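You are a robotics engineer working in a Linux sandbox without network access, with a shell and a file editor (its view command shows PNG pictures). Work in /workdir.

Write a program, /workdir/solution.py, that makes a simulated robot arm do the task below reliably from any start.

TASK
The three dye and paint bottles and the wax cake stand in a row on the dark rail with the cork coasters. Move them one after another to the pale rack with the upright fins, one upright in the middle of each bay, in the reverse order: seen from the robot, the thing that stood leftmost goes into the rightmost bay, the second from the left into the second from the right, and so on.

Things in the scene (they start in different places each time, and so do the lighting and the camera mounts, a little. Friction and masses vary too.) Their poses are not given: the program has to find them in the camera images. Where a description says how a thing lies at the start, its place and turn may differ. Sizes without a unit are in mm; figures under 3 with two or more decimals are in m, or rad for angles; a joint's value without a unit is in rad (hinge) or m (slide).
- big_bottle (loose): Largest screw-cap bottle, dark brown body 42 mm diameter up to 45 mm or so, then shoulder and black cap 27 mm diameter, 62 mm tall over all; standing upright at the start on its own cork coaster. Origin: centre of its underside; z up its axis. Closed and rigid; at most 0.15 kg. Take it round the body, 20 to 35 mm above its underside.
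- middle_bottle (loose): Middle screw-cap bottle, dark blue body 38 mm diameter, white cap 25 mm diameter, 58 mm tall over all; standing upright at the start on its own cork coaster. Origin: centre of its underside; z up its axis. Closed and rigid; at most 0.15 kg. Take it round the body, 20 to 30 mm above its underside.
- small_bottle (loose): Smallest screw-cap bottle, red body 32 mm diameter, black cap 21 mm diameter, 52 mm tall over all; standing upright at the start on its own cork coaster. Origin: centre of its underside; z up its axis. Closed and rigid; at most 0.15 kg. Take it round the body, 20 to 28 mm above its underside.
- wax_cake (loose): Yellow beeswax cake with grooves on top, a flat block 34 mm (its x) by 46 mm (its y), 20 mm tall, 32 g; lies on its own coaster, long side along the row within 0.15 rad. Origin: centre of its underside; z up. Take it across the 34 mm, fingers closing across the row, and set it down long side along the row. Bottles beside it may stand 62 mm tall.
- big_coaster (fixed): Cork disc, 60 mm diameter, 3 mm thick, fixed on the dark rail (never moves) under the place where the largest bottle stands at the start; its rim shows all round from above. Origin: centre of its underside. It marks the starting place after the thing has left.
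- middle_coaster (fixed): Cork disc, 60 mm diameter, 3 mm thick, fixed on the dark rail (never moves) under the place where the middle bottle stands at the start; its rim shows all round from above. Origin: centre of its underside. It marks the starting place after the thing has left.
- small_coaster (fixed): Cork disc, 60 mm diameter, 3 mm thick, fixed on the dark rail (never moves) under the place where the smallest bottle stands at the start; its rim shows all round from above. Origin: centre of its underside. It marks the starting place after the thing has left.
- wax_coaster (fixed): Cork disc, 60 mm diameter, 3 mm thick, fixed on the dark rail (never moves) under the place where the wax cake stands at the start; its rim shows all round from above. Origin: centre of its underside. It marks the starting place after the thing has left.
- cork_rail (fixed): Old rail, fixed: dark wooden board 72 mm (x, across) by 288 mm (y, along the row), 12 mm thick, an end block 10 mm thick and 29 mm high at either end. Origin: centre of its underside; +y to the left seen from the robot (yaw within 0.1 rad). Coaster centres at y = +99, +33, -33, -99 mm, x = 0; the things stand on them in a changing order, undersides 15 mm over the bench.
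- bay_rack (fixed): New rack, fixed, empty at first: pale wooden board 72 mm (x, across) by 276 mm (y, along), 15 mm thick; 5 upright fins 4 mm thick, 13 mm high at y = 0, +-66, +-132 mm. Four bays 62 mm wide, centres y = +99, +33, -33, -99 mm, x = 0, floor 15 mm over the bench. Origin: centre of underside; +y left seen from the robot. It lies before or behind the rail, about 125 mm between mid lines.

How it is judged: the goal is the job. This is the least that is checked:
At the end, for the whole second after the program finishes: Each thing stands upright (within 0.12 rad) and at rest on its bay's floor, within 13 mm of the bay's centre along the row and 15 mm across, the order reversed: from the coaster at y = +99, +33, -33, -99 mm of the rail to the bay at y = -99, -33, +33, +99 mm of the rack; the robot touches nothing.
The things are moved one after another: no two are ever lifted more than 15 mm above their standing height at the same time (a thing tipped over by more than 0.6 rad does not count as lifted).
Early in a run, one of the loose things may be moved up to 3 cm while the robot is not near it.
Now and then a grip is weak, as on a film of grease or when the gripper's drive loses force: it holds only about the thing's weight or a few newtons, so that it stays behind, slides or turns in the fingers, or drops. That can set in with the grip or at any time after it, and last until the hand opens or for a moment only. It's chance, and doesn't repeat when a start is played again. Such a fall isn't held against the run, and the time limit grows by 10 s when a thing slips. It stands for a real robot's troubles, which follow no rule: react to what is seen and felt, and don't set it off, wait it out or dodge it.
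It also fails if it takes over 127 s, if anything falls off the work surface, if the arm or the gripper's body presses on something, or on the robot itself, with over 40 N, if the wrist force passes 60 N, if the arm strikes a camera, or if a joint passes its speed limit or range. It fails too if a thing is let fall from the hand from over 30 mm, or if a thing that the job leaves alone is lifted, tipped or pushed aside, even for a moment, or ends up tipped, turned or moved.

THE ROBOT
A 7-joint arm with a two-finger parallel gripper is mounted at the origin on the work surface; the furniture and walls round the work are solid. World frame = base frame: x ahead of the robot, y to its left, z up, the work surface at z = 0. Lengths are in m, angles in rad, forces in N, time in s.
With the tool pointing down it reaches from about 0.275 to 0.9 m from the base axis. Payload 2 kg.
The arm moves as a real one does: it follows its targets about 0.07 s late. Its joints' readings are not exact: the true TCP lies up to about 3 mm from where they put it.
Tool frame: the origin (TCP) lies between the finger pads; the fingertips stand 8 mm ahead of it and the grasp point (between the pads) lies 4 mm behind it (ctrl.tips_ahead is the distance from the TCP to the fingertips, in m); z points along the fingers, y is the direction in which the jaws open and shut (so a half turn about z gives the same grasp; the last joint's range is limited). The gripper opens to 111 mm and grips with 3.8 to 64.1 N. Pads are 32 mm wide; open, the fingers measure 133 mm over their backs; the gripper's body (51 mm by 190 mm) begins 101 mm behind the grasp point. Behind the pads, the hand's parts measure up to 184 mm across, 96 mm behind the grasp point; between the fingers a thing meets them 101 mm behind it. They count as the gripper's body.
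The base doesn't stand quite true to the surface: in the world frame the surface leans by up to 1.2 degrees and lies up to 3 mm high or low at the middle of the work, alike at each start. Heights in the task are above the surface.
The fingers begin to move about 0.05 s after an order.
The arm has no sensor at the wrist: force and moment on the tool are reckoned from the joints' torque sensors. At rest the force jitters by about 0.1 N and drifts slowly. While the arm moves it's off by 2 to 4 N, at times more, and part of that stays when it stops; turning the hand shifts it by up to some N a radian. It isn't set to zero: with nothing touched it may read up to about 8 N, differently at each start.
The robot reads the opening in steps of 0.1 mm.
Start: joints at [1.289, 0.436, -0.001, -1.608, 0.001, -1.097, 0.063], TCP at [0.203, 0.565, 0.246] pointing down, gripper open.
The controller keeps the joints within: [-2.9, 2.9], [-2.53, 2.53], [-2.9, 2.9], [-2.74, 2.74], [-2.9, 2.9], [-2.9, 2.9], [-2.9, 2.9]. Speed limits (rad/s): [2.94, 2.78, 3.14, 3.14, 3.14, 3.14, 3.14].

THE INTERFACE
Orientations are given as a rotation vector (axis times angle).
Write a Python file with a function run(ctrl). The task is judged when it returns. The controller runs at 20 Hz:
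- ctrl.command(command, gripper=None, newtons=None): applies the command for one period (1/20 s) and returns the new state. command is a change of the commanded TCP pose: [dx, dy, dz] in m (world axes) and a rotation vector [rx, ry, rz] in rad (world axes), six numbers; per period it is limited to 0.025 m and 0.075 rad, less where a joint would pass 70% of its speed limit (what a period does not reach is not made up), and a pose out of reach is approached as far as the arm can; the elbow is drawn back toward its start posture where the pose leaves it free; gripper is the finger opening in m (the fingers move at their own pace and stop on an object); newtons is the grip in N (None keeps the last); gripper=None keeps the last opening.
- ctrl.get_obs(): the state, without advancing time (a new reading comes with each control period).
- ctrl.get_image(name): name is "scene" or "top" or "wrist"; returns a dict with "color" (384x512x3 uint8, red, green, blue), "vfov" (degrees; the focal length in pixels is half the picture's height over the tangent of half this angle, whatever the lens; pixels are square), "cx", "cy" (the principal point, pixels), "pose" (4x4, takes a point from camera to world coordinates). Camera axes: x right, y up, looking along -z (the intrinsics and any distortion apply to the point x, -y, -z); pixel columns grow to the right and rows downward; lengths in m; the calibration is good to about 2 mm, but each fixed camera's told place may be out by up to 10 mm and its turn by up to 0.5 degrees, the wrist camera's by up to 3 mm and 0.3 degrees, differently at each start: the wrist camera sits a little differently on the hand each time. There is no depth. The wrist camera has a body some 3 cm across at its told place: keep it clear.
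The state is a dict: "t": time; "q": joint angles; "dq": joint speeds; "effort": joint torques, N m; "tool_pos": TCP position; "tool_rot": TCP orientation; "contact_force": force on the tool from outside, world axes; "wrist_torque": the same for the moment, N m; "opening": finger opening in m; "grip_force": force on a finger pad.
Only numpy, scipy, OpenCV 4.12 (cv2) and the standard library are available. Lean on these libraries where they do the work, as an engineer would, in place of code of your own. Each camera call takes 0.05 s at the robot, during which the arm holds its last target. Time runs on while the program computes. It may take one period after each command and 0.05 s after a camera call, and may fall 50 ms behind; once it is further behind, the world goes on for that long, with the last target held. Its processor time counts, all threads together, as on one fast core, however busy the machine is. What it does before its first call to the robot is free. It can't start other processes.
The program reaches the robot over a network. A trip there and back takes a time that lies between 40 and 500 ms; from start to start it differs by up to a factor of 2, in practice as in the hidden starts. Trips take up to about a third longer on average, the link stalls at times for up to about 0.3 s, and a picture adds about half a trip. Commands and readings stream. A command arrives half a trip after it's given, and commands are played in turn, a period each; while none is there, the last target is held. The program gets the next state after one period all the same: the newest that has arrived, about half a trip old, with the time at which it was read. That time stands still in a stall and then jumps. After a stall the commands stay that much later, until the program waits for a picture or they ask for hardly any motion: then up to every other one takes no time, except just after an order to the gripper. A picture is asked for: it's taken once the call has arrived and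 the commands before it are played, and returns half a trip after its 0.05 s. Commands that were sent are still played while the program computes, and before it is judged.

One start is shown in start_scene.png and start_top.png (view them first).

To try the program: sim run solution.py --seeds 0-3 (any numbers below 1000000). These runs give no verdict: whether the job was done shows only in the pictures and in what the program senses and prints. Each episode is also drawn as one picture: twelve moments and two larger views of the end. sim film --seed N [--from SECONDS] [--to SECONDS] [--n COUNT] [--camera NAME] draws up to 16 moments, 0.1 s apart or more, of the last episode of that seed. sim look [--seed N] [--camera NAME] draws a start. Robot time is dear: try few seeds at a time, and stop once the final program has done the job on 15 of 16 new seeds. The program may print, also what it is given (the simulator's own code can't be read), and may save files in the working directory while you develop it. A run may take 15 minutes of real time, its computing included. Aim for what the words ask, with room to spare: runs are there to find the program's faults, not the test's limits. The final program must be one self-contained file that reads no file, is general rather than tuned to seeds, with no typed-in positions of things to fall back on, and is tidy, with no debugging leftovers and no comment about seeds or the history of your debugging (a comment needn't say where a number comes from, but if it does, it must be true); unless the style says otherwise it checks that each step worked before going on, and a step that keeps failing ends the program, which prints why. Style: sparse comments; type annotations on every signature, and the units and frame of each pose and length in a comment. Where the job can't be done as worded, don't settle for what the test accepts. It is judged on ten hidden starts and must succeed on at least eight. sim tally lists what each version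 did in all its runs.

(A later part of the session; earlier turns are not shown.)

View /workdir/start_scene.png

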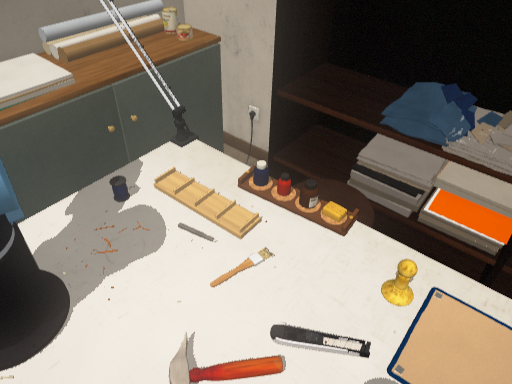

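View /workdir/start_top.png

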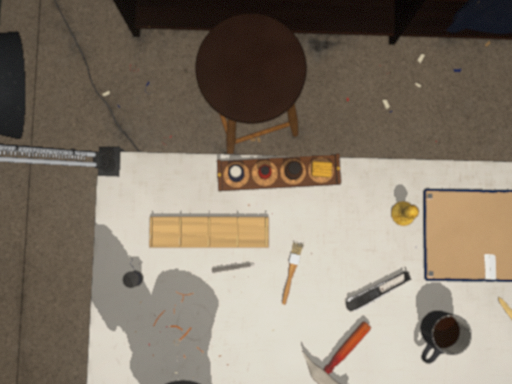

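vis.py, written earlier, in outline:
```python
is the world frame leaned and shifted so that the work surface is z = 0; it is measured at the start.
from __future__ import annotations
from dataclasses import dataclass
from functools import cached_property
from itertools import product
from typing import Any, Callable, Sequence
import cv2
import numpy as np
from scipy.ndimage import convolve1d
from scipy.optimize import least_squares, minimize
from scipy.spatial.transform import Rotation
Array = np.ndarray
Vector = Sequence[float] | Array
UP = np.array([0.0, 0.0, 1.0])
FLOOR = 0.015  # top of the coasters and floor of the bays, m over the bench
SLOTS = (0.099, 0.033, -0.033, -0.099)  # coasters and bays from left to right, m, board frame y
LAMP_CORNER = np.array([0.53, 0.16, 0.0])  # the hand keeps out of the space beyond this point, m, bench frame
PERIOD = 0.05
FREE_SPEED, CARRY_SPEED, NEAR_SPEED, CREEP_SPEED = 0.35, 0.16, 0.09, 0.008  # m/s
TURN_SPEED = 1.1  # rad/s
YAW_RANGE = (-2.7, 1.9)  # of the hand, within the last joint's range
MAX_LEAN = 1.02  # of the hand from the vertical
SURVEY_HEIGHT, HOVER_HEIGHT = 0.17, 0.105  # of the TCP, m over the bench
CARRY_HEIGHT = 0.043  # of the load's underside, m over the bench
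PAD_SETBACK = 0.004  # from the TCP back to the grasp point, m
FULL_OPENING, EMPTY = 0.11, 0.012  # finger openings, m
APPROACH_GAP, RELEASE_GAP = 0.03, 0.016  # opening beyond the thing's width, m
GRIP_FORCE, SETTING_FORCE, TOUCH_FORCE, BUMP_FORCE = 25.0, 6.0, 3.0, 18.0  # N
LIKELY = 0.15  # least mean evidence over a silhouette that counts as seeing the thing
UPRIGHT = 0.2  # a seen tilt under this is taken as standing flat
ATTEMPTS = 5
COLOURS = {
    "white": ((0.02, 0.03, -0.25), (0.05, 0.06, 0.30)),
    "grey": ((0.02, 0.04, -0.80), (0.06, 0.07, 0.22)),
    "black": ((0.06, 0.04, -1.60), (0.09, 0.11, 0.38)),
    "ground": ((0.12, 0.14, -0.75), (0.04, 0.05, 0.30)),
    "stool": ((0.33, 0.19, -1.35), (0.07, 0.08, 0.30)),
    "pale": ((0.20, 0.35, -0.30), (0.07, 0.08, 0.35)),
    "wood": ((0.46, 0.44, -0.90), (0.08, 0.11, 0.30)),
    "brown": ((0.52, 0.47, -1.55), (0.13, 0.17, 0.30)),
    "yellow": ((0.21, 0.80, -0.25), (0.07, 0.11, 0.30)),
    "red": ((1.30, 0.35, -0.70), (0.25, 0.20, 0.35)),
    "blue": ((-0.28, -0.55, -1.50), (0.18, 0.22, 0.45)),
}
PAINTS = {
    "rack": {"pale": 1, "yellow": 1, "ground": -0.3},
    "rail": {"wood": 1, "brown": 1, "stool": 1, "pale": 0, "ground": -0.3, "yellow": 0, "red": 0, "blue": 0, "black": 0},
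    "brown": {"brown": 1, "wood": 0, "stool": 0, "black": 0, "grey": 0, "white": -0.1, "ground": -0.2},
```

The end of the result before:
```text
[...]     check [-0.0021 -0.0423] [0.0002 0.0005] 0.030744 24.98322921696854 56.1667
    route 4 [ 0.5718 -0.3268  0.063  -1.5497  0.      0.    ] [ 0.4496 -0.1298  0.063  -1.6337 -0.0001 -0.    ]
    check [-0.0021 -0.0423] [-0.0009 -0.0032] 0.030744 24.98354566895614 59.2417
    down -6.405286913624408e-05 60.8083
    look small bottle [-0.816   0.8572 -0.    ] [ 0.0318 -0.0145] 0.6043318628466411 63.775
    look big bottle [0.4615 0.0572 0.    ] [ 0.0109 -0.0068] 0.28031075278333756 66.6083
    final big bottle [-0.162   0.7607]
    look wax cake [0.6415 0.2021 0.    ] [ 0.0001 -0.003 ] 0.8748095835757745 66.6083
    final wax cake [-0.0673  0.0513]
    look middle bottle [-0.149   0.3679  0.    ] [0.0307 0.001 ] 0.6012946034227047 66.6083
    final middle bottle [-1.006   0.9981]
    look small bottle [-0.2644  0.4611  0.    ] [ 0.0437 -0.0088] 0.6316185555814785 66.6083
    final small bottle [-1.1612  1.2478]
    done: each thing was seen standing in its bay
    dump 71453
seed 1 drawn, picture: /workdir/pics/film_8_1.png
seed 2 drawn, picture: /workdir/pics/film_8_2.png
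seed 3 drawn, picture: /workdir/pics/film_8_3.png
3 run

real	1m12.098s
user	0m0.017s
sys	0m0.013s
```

```bash
cd /workdir; cat > cls.py <<'E'
from vis import *
import pickle,sys
pal=np.array([(255,255,255),(128,128,128),(0,0,0),(128,0,128),(255,0,255),(130,200,230),(0,100,200),(0,30,80),(0,255,255),(0,0,255),(255,0,0)],np.uint8)
A=[];B=[]
for a in sys.argv[1:]:
    k,i=a.split(':');im=pickle.load(open(f'd/r{k}.pkl','rb'))[1][int(i)][1]
    v=View(im,np.eye(4));A.append(v.rgb[...,::-1]);B.append(pal[v.colours.argmax(0)])
cv2.imwrite('m.png',np.vstack([np.hstack(X[i:i+3]) for i in range(0,len(A),3) for X in (A,B)]))
E
python3 cls.py 91991:3 91991:4 91991:5 71453:6 71453:-1 71453:-2
```

View /workdir/m.png

View /workdir/pics/film_8_3.png

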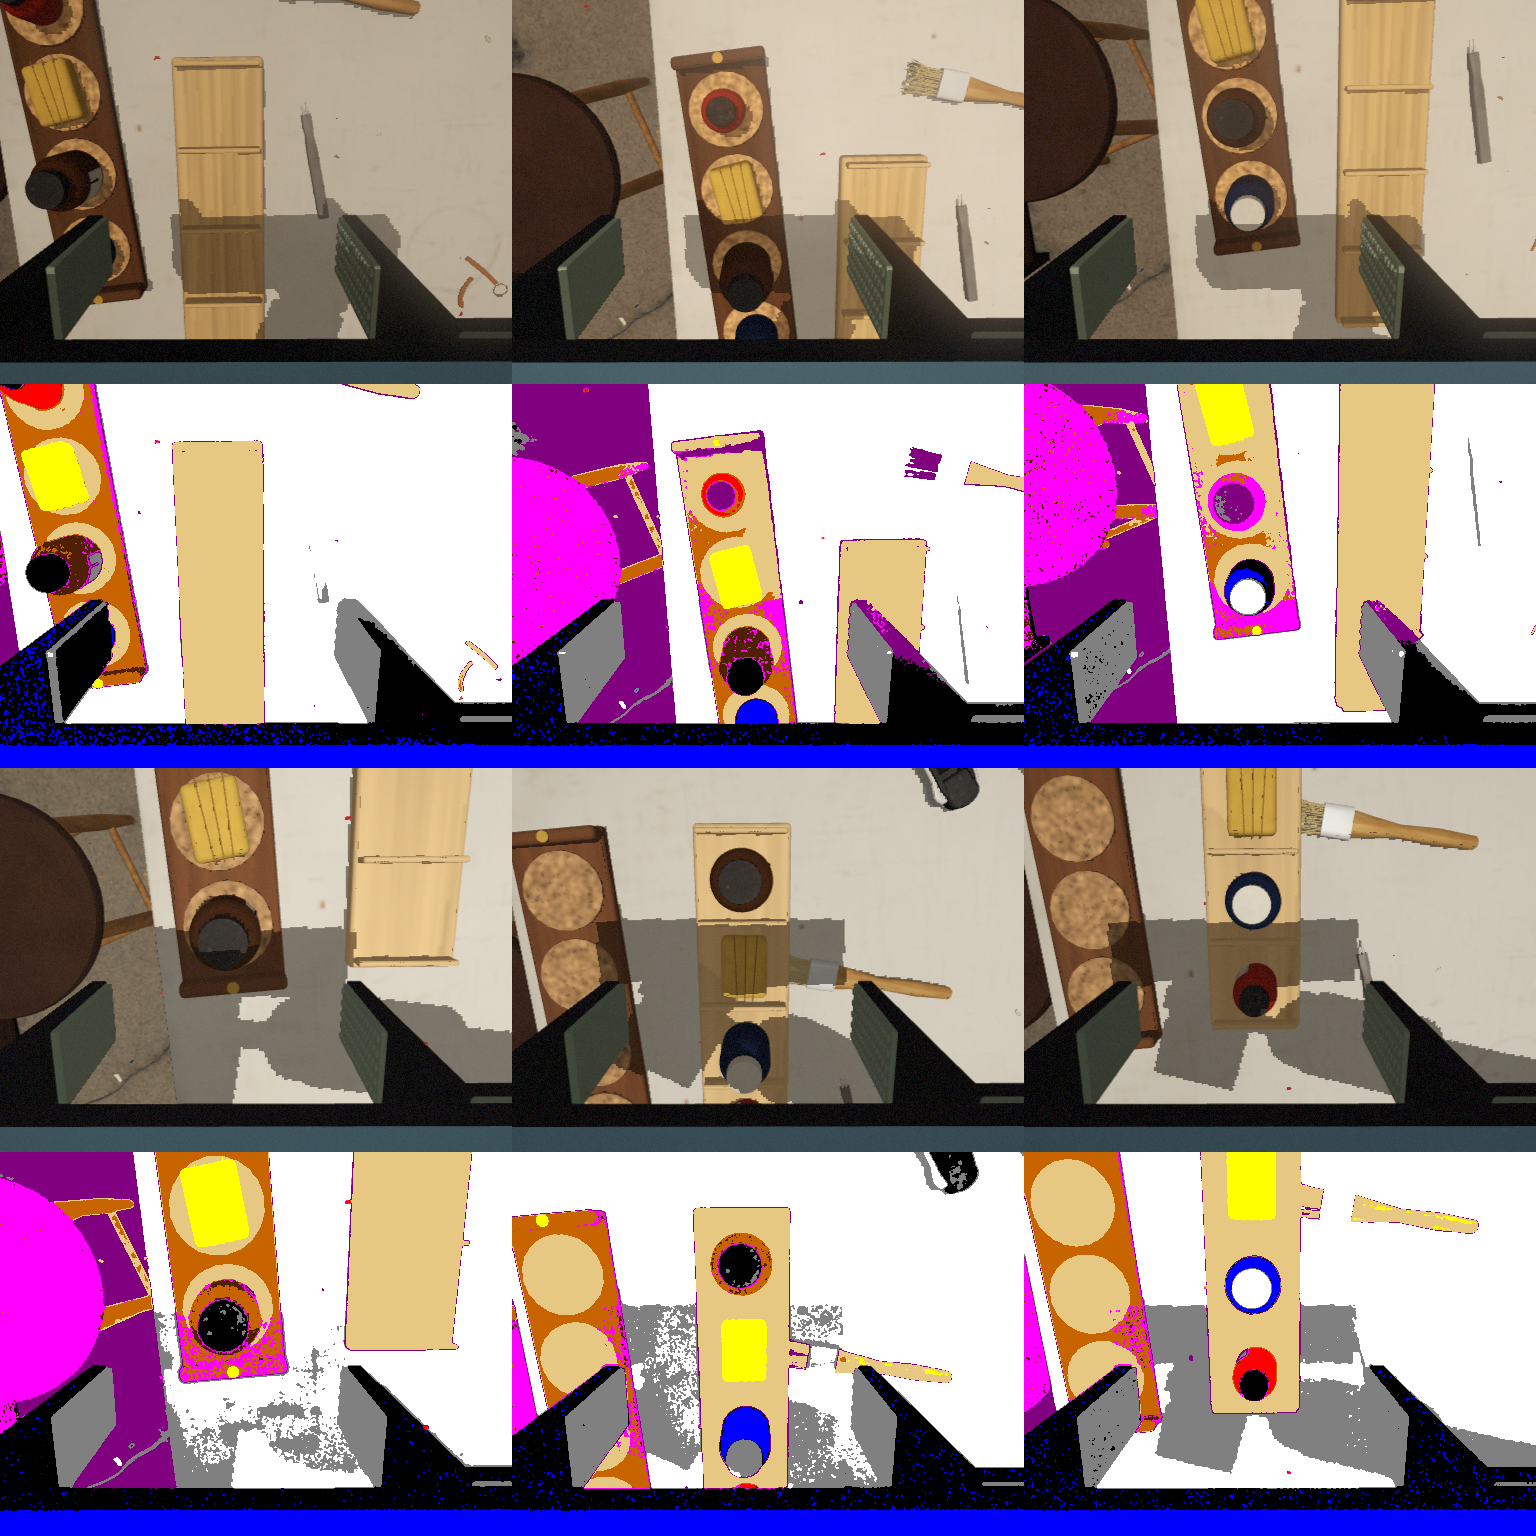

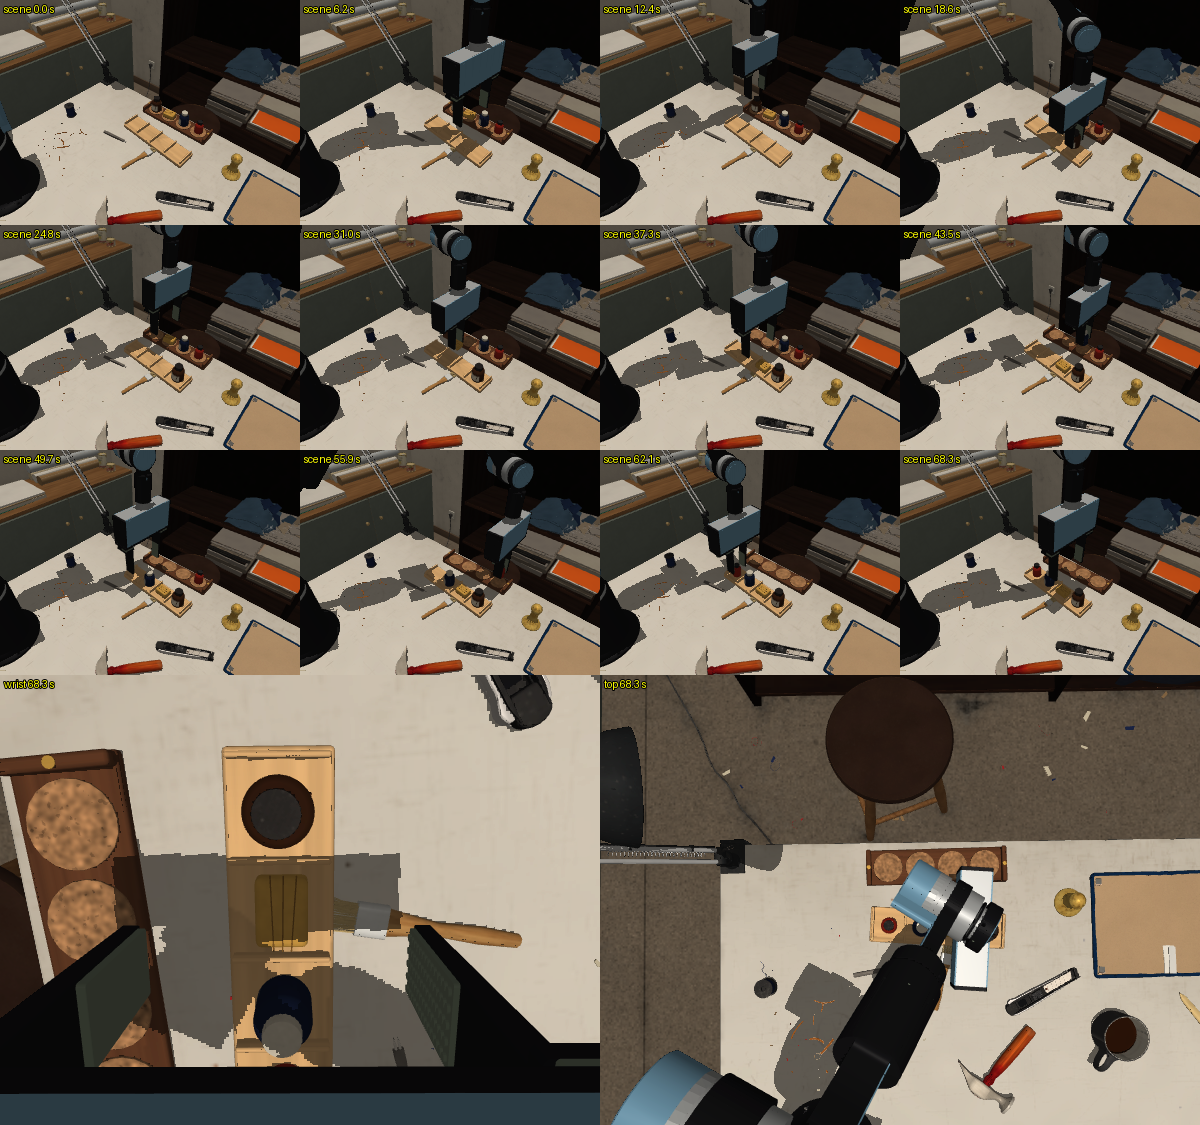

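```bash
cd /workdir; python3 - <<'E'
import pickle,cv2,numpy as np
ims=pickle.load(open('d/r91991.pkl','rb'))[1]
O=[]
for n,im,o in ims:
    m=cv2.GaussianBlur(im['color'].min(2).astype(np.float32),(0,0),1.2)
    O.append(cv2.applyColorMap(np.clip(m*2.5,0,255).astype(np.uint8),cv2.COLORMAP_TURBO))
    print(im['color'][348:354,::40].mean(0).round().T)
cv2.imwrite('m.png',np.vstack([np.hstack(O[:3]),np.hstack(O[3:6]),np.hstack([ims[i][1]['color'][...,::-1] for i in (0,1,2)])]))
E
```

View /workdir/m.png

```text
[[ 85.  74.  86. 196. 199. 198. 198. 199. 145. 198. 198. 194. 191.]
 [ 69.  61.  71. 178. 182. 182. 181. 182. 128. 180. 181. 178. 174.]
 [ 51.  44.  52. 150. 153. 153. 152. 153. 102. 152. 152. 150. 146.]]
[[17. 20. 22. 19. 22. 16. 22. 20. 30. 36. 29. 26. 28.]
 [15. 15. 20. 17. 18. 14. 20. 20. 22. 30. 25. 24. 28.]
 [19. 19. 21. 17. 22. 13. 20. 22. 23. 30. 25. 25. 27.]]
[[10.  7. 11.  8.  6.  8.  9. 10.  8. 10. 12. 17. 20.]
 [ 6.  6.  7.  6.  5.  8. 11.  8.  6. 10. 12. 17. 20.]
 [ 8.  8.  7.  6.  6. 10.  9.  8.  7. 12. 12. 14. 17.]]
[[ 8. 10.  6. 10. 11. 11.  8.  9. 11. 19. 14. 15. 24.]
 [ 9. 12.  7.  8. 10.  6.  9.  8. 11. 19. 16. 15. 21.]
 [ 6. 11.  8.  8. 10. 10.  8. 11. 14. 20. 15. 15. 20.]]
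[[16. 18. 13. 15. 18. 15. 16. 11. 14. 23. 21. 26. 32.]
 [13. 19. 13. 13. 15. 15. 13. 10. 16. 20. 21. 23. 29.]
 [12. 18. 12. 16. 15. 13. 14. 12. 13. 18. 18. 21. 26.]]
[[14. 14. 16. 10. 11. 12. 14. 14. 17. 21. 16. 20. 29.]
 [12. 13. 13.  8. 11. 12. 12. 13. 17. 20. 20. 19. 28.]
 [14. 14. 12. 10. 12. 14. 15. 12. 16. 21. 20. 18. 24.]]
```

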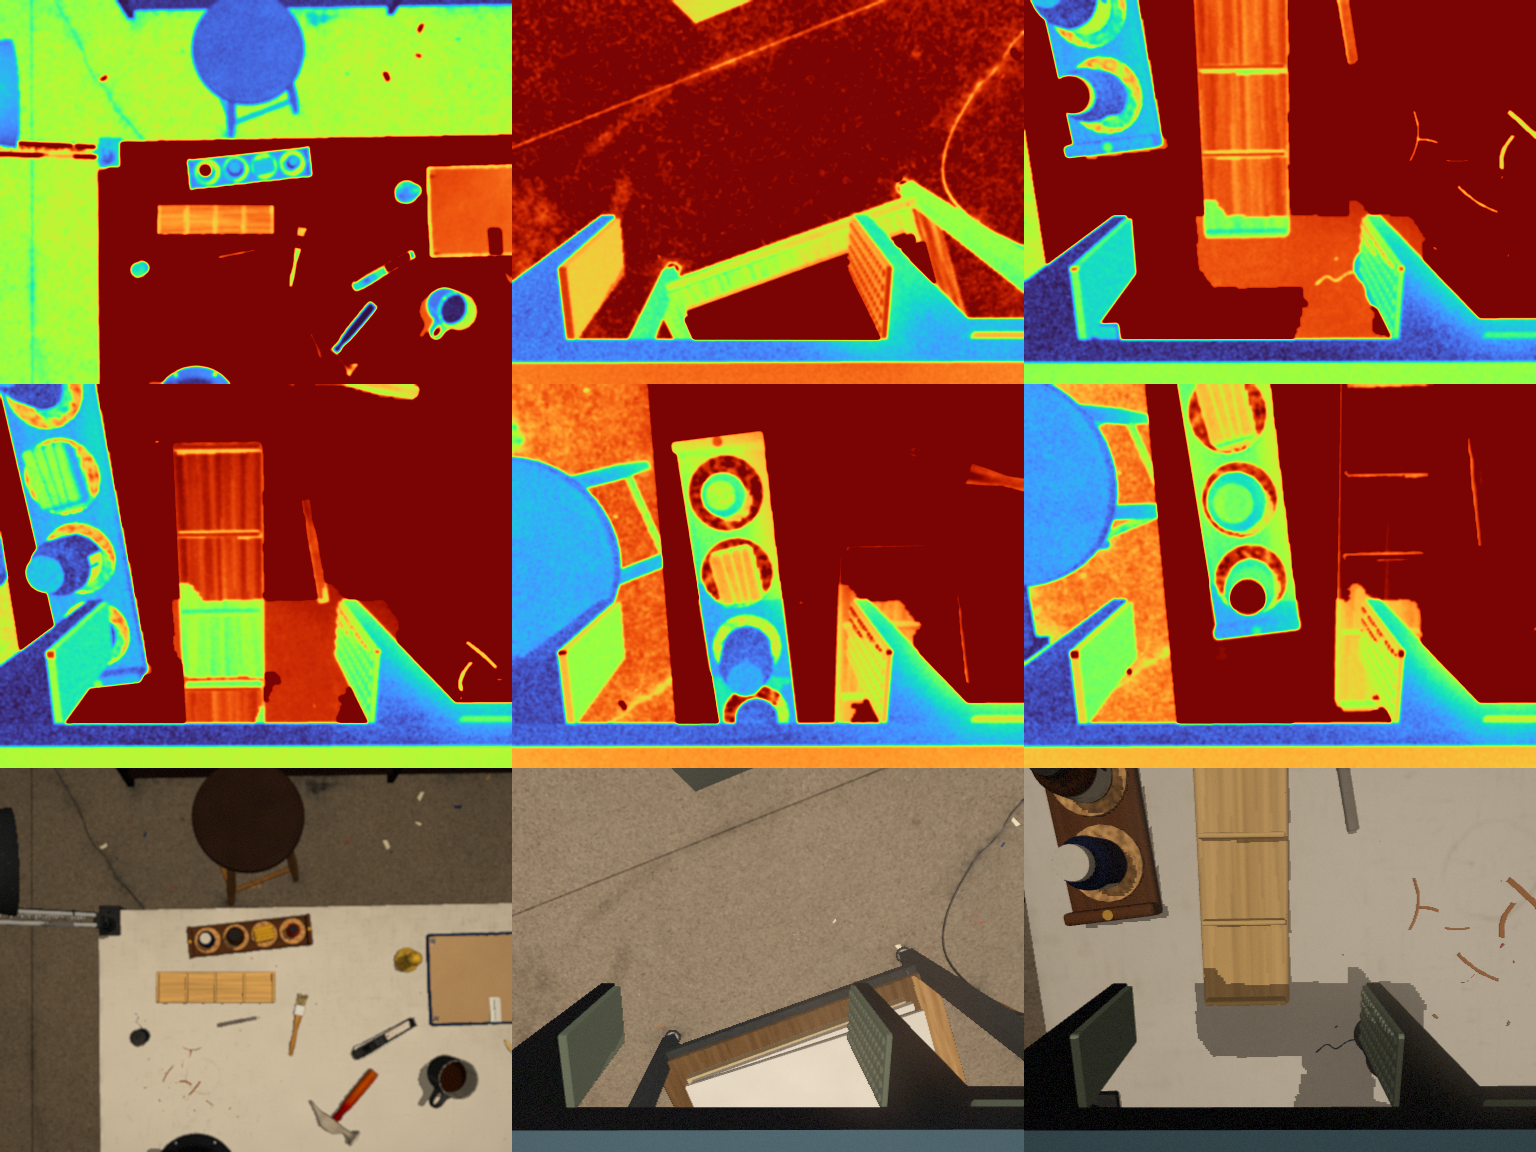

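```bash
cd /workdir; cat > t4.py <<'E'
import pickle,cv2,numpy as np
ims=pickle.load(open('d/r91991.pkl','rb'))[1][2:]
m=np.zeros((384,512),np.uint8)
cv2.fillPoly(m,[np.array([(358,228),(445,322),(440,335),(392,335),(390,262)]),np.array([(3,290),(85,226),(42,262),(45,335),(3,335)]),np.array([(3,344),(508,344),(508,356),(3,356)])],1);m=m>0
for thr in (0,.6,.8,.9):
  for sg in (15,22,30,40,55):
    out=[]
    for n,im,o in ims:
        I=im['color'].astype(np.float32);p=I[::4,::4].reshape(-1,3);d=p.min(1);w=np.median(p[d>=np.percentile(d,88)],0)
        I=cv2.GaussianBlur(I/w,(0,0),2)
        S=cv2.GaussianBlur(np.clip((I.mean(2)-thr)/(1-thr),0,1.5),(0,0),sg)
        A=np.c_[S[m],np.ones(m.sum())];y=I.mean(2)[m];c=np.linalg.lstsq(A,y,rcond=None)[0]
        out+=[*c,np.std(A@c-y)]
    print(thr,sg,np.round(out,3))
E
python3 t4.py
```

```text
0 15 [0.12  0.05  0.045 0.148 0.049 0.046 0.311 0.034 0.042 0.213 0.049 0.048]
0 22 [0.103 0.048 0.045 0.138 0.043 0.046 0.289 0.026 0.041 0.185 0.046 0.048]
0 30 [0.125 0.036 0.044 0.19  0.021 0.045 0.33  0.004 0.038 0.209 0.031 0.046]
0 40 [ 0.166  0.016  0.043  0.277 -0.016  0.041  0.384 -0.022  0.032  0.252
  0.009  0.043]
0 55 [ 0.233 -0.019  0.041  0.389 -0.07   0.036  0.421 -0.047  0.027  0.31
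 -0.022  0.04 ]
0.6 15 [0.064 0.072 0.046 0.135 0.074 0.048 0.607 0.086 0.042 0.216 0.088 0.05 ]
0.6 22 [0.109 0.066 0.045 0.221 0.064 0.046 0.639 0.075 0.035 0.259 0.08  0.047]
0.6 30 [0.146 0.058 0.044 0.316 0.049 0.042 0.635 0.066 0.027 0.302 0.071 0.043]
0.6 40 [0.184 0.048 0.042 0.403 0.031 0.037 0.594 0.059 0.021 0.344 0.06  0.038]
0.6 55 [0.252 0.026 0.041 0.499 0.004 0.029 0.53  0.052 0.016 0.387 0.046 0.032]
0.8 15 [0.078 0.072 0.046 0.267 0.072 0.047 0.772 0.088 0.042 0.274 0.088 0.05 ]
0.8 22 [0.129 0.066 0.045 0.355 0.062 0.043 0.762 0.078 0.034 0.314 0.08  0.046]
0.8 30 [0.172 0.058 0.044 0.446 0.048 0.038 0.741 0.069 0.027 0.361 0.07  0.042]
0.8 40 [0.22  0.047 0.042 0.513 0.033 0.032 0.689 0.062 0.021 0.406 0.059 0.036]
0.8 55 [0.306 0.023 0.039 0.561 0.013 0.024 0.61  0.055 0.016 0.445 0.045 0.03 ]
0.9 15 [0.116 0.071 0.046 0.518 0.07  0.045 1.075 0.087 0.041 0.404 0.087 0.049]
0.9 22 [0.176 0.065 0.045 0.577 0.059 0.04  0.983 0.077 0.033 0.433 0.077 0.044]
0.9 30 [0.232 0.056 0.043 0.631 0.047 0.033 0.907 0.069 0.026 0.473 0.067 0.038]
0.9 40 [0.293 0.044 0.039 0.648 0.035 0.026 0.81  0.063 0.02  0.502 0.056 0.031]
0.9 55 [0.391 0.021 0.035 0.633 0.022 0.019 0.689 0.057 0.016 0.508 0.045 0.024]
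```

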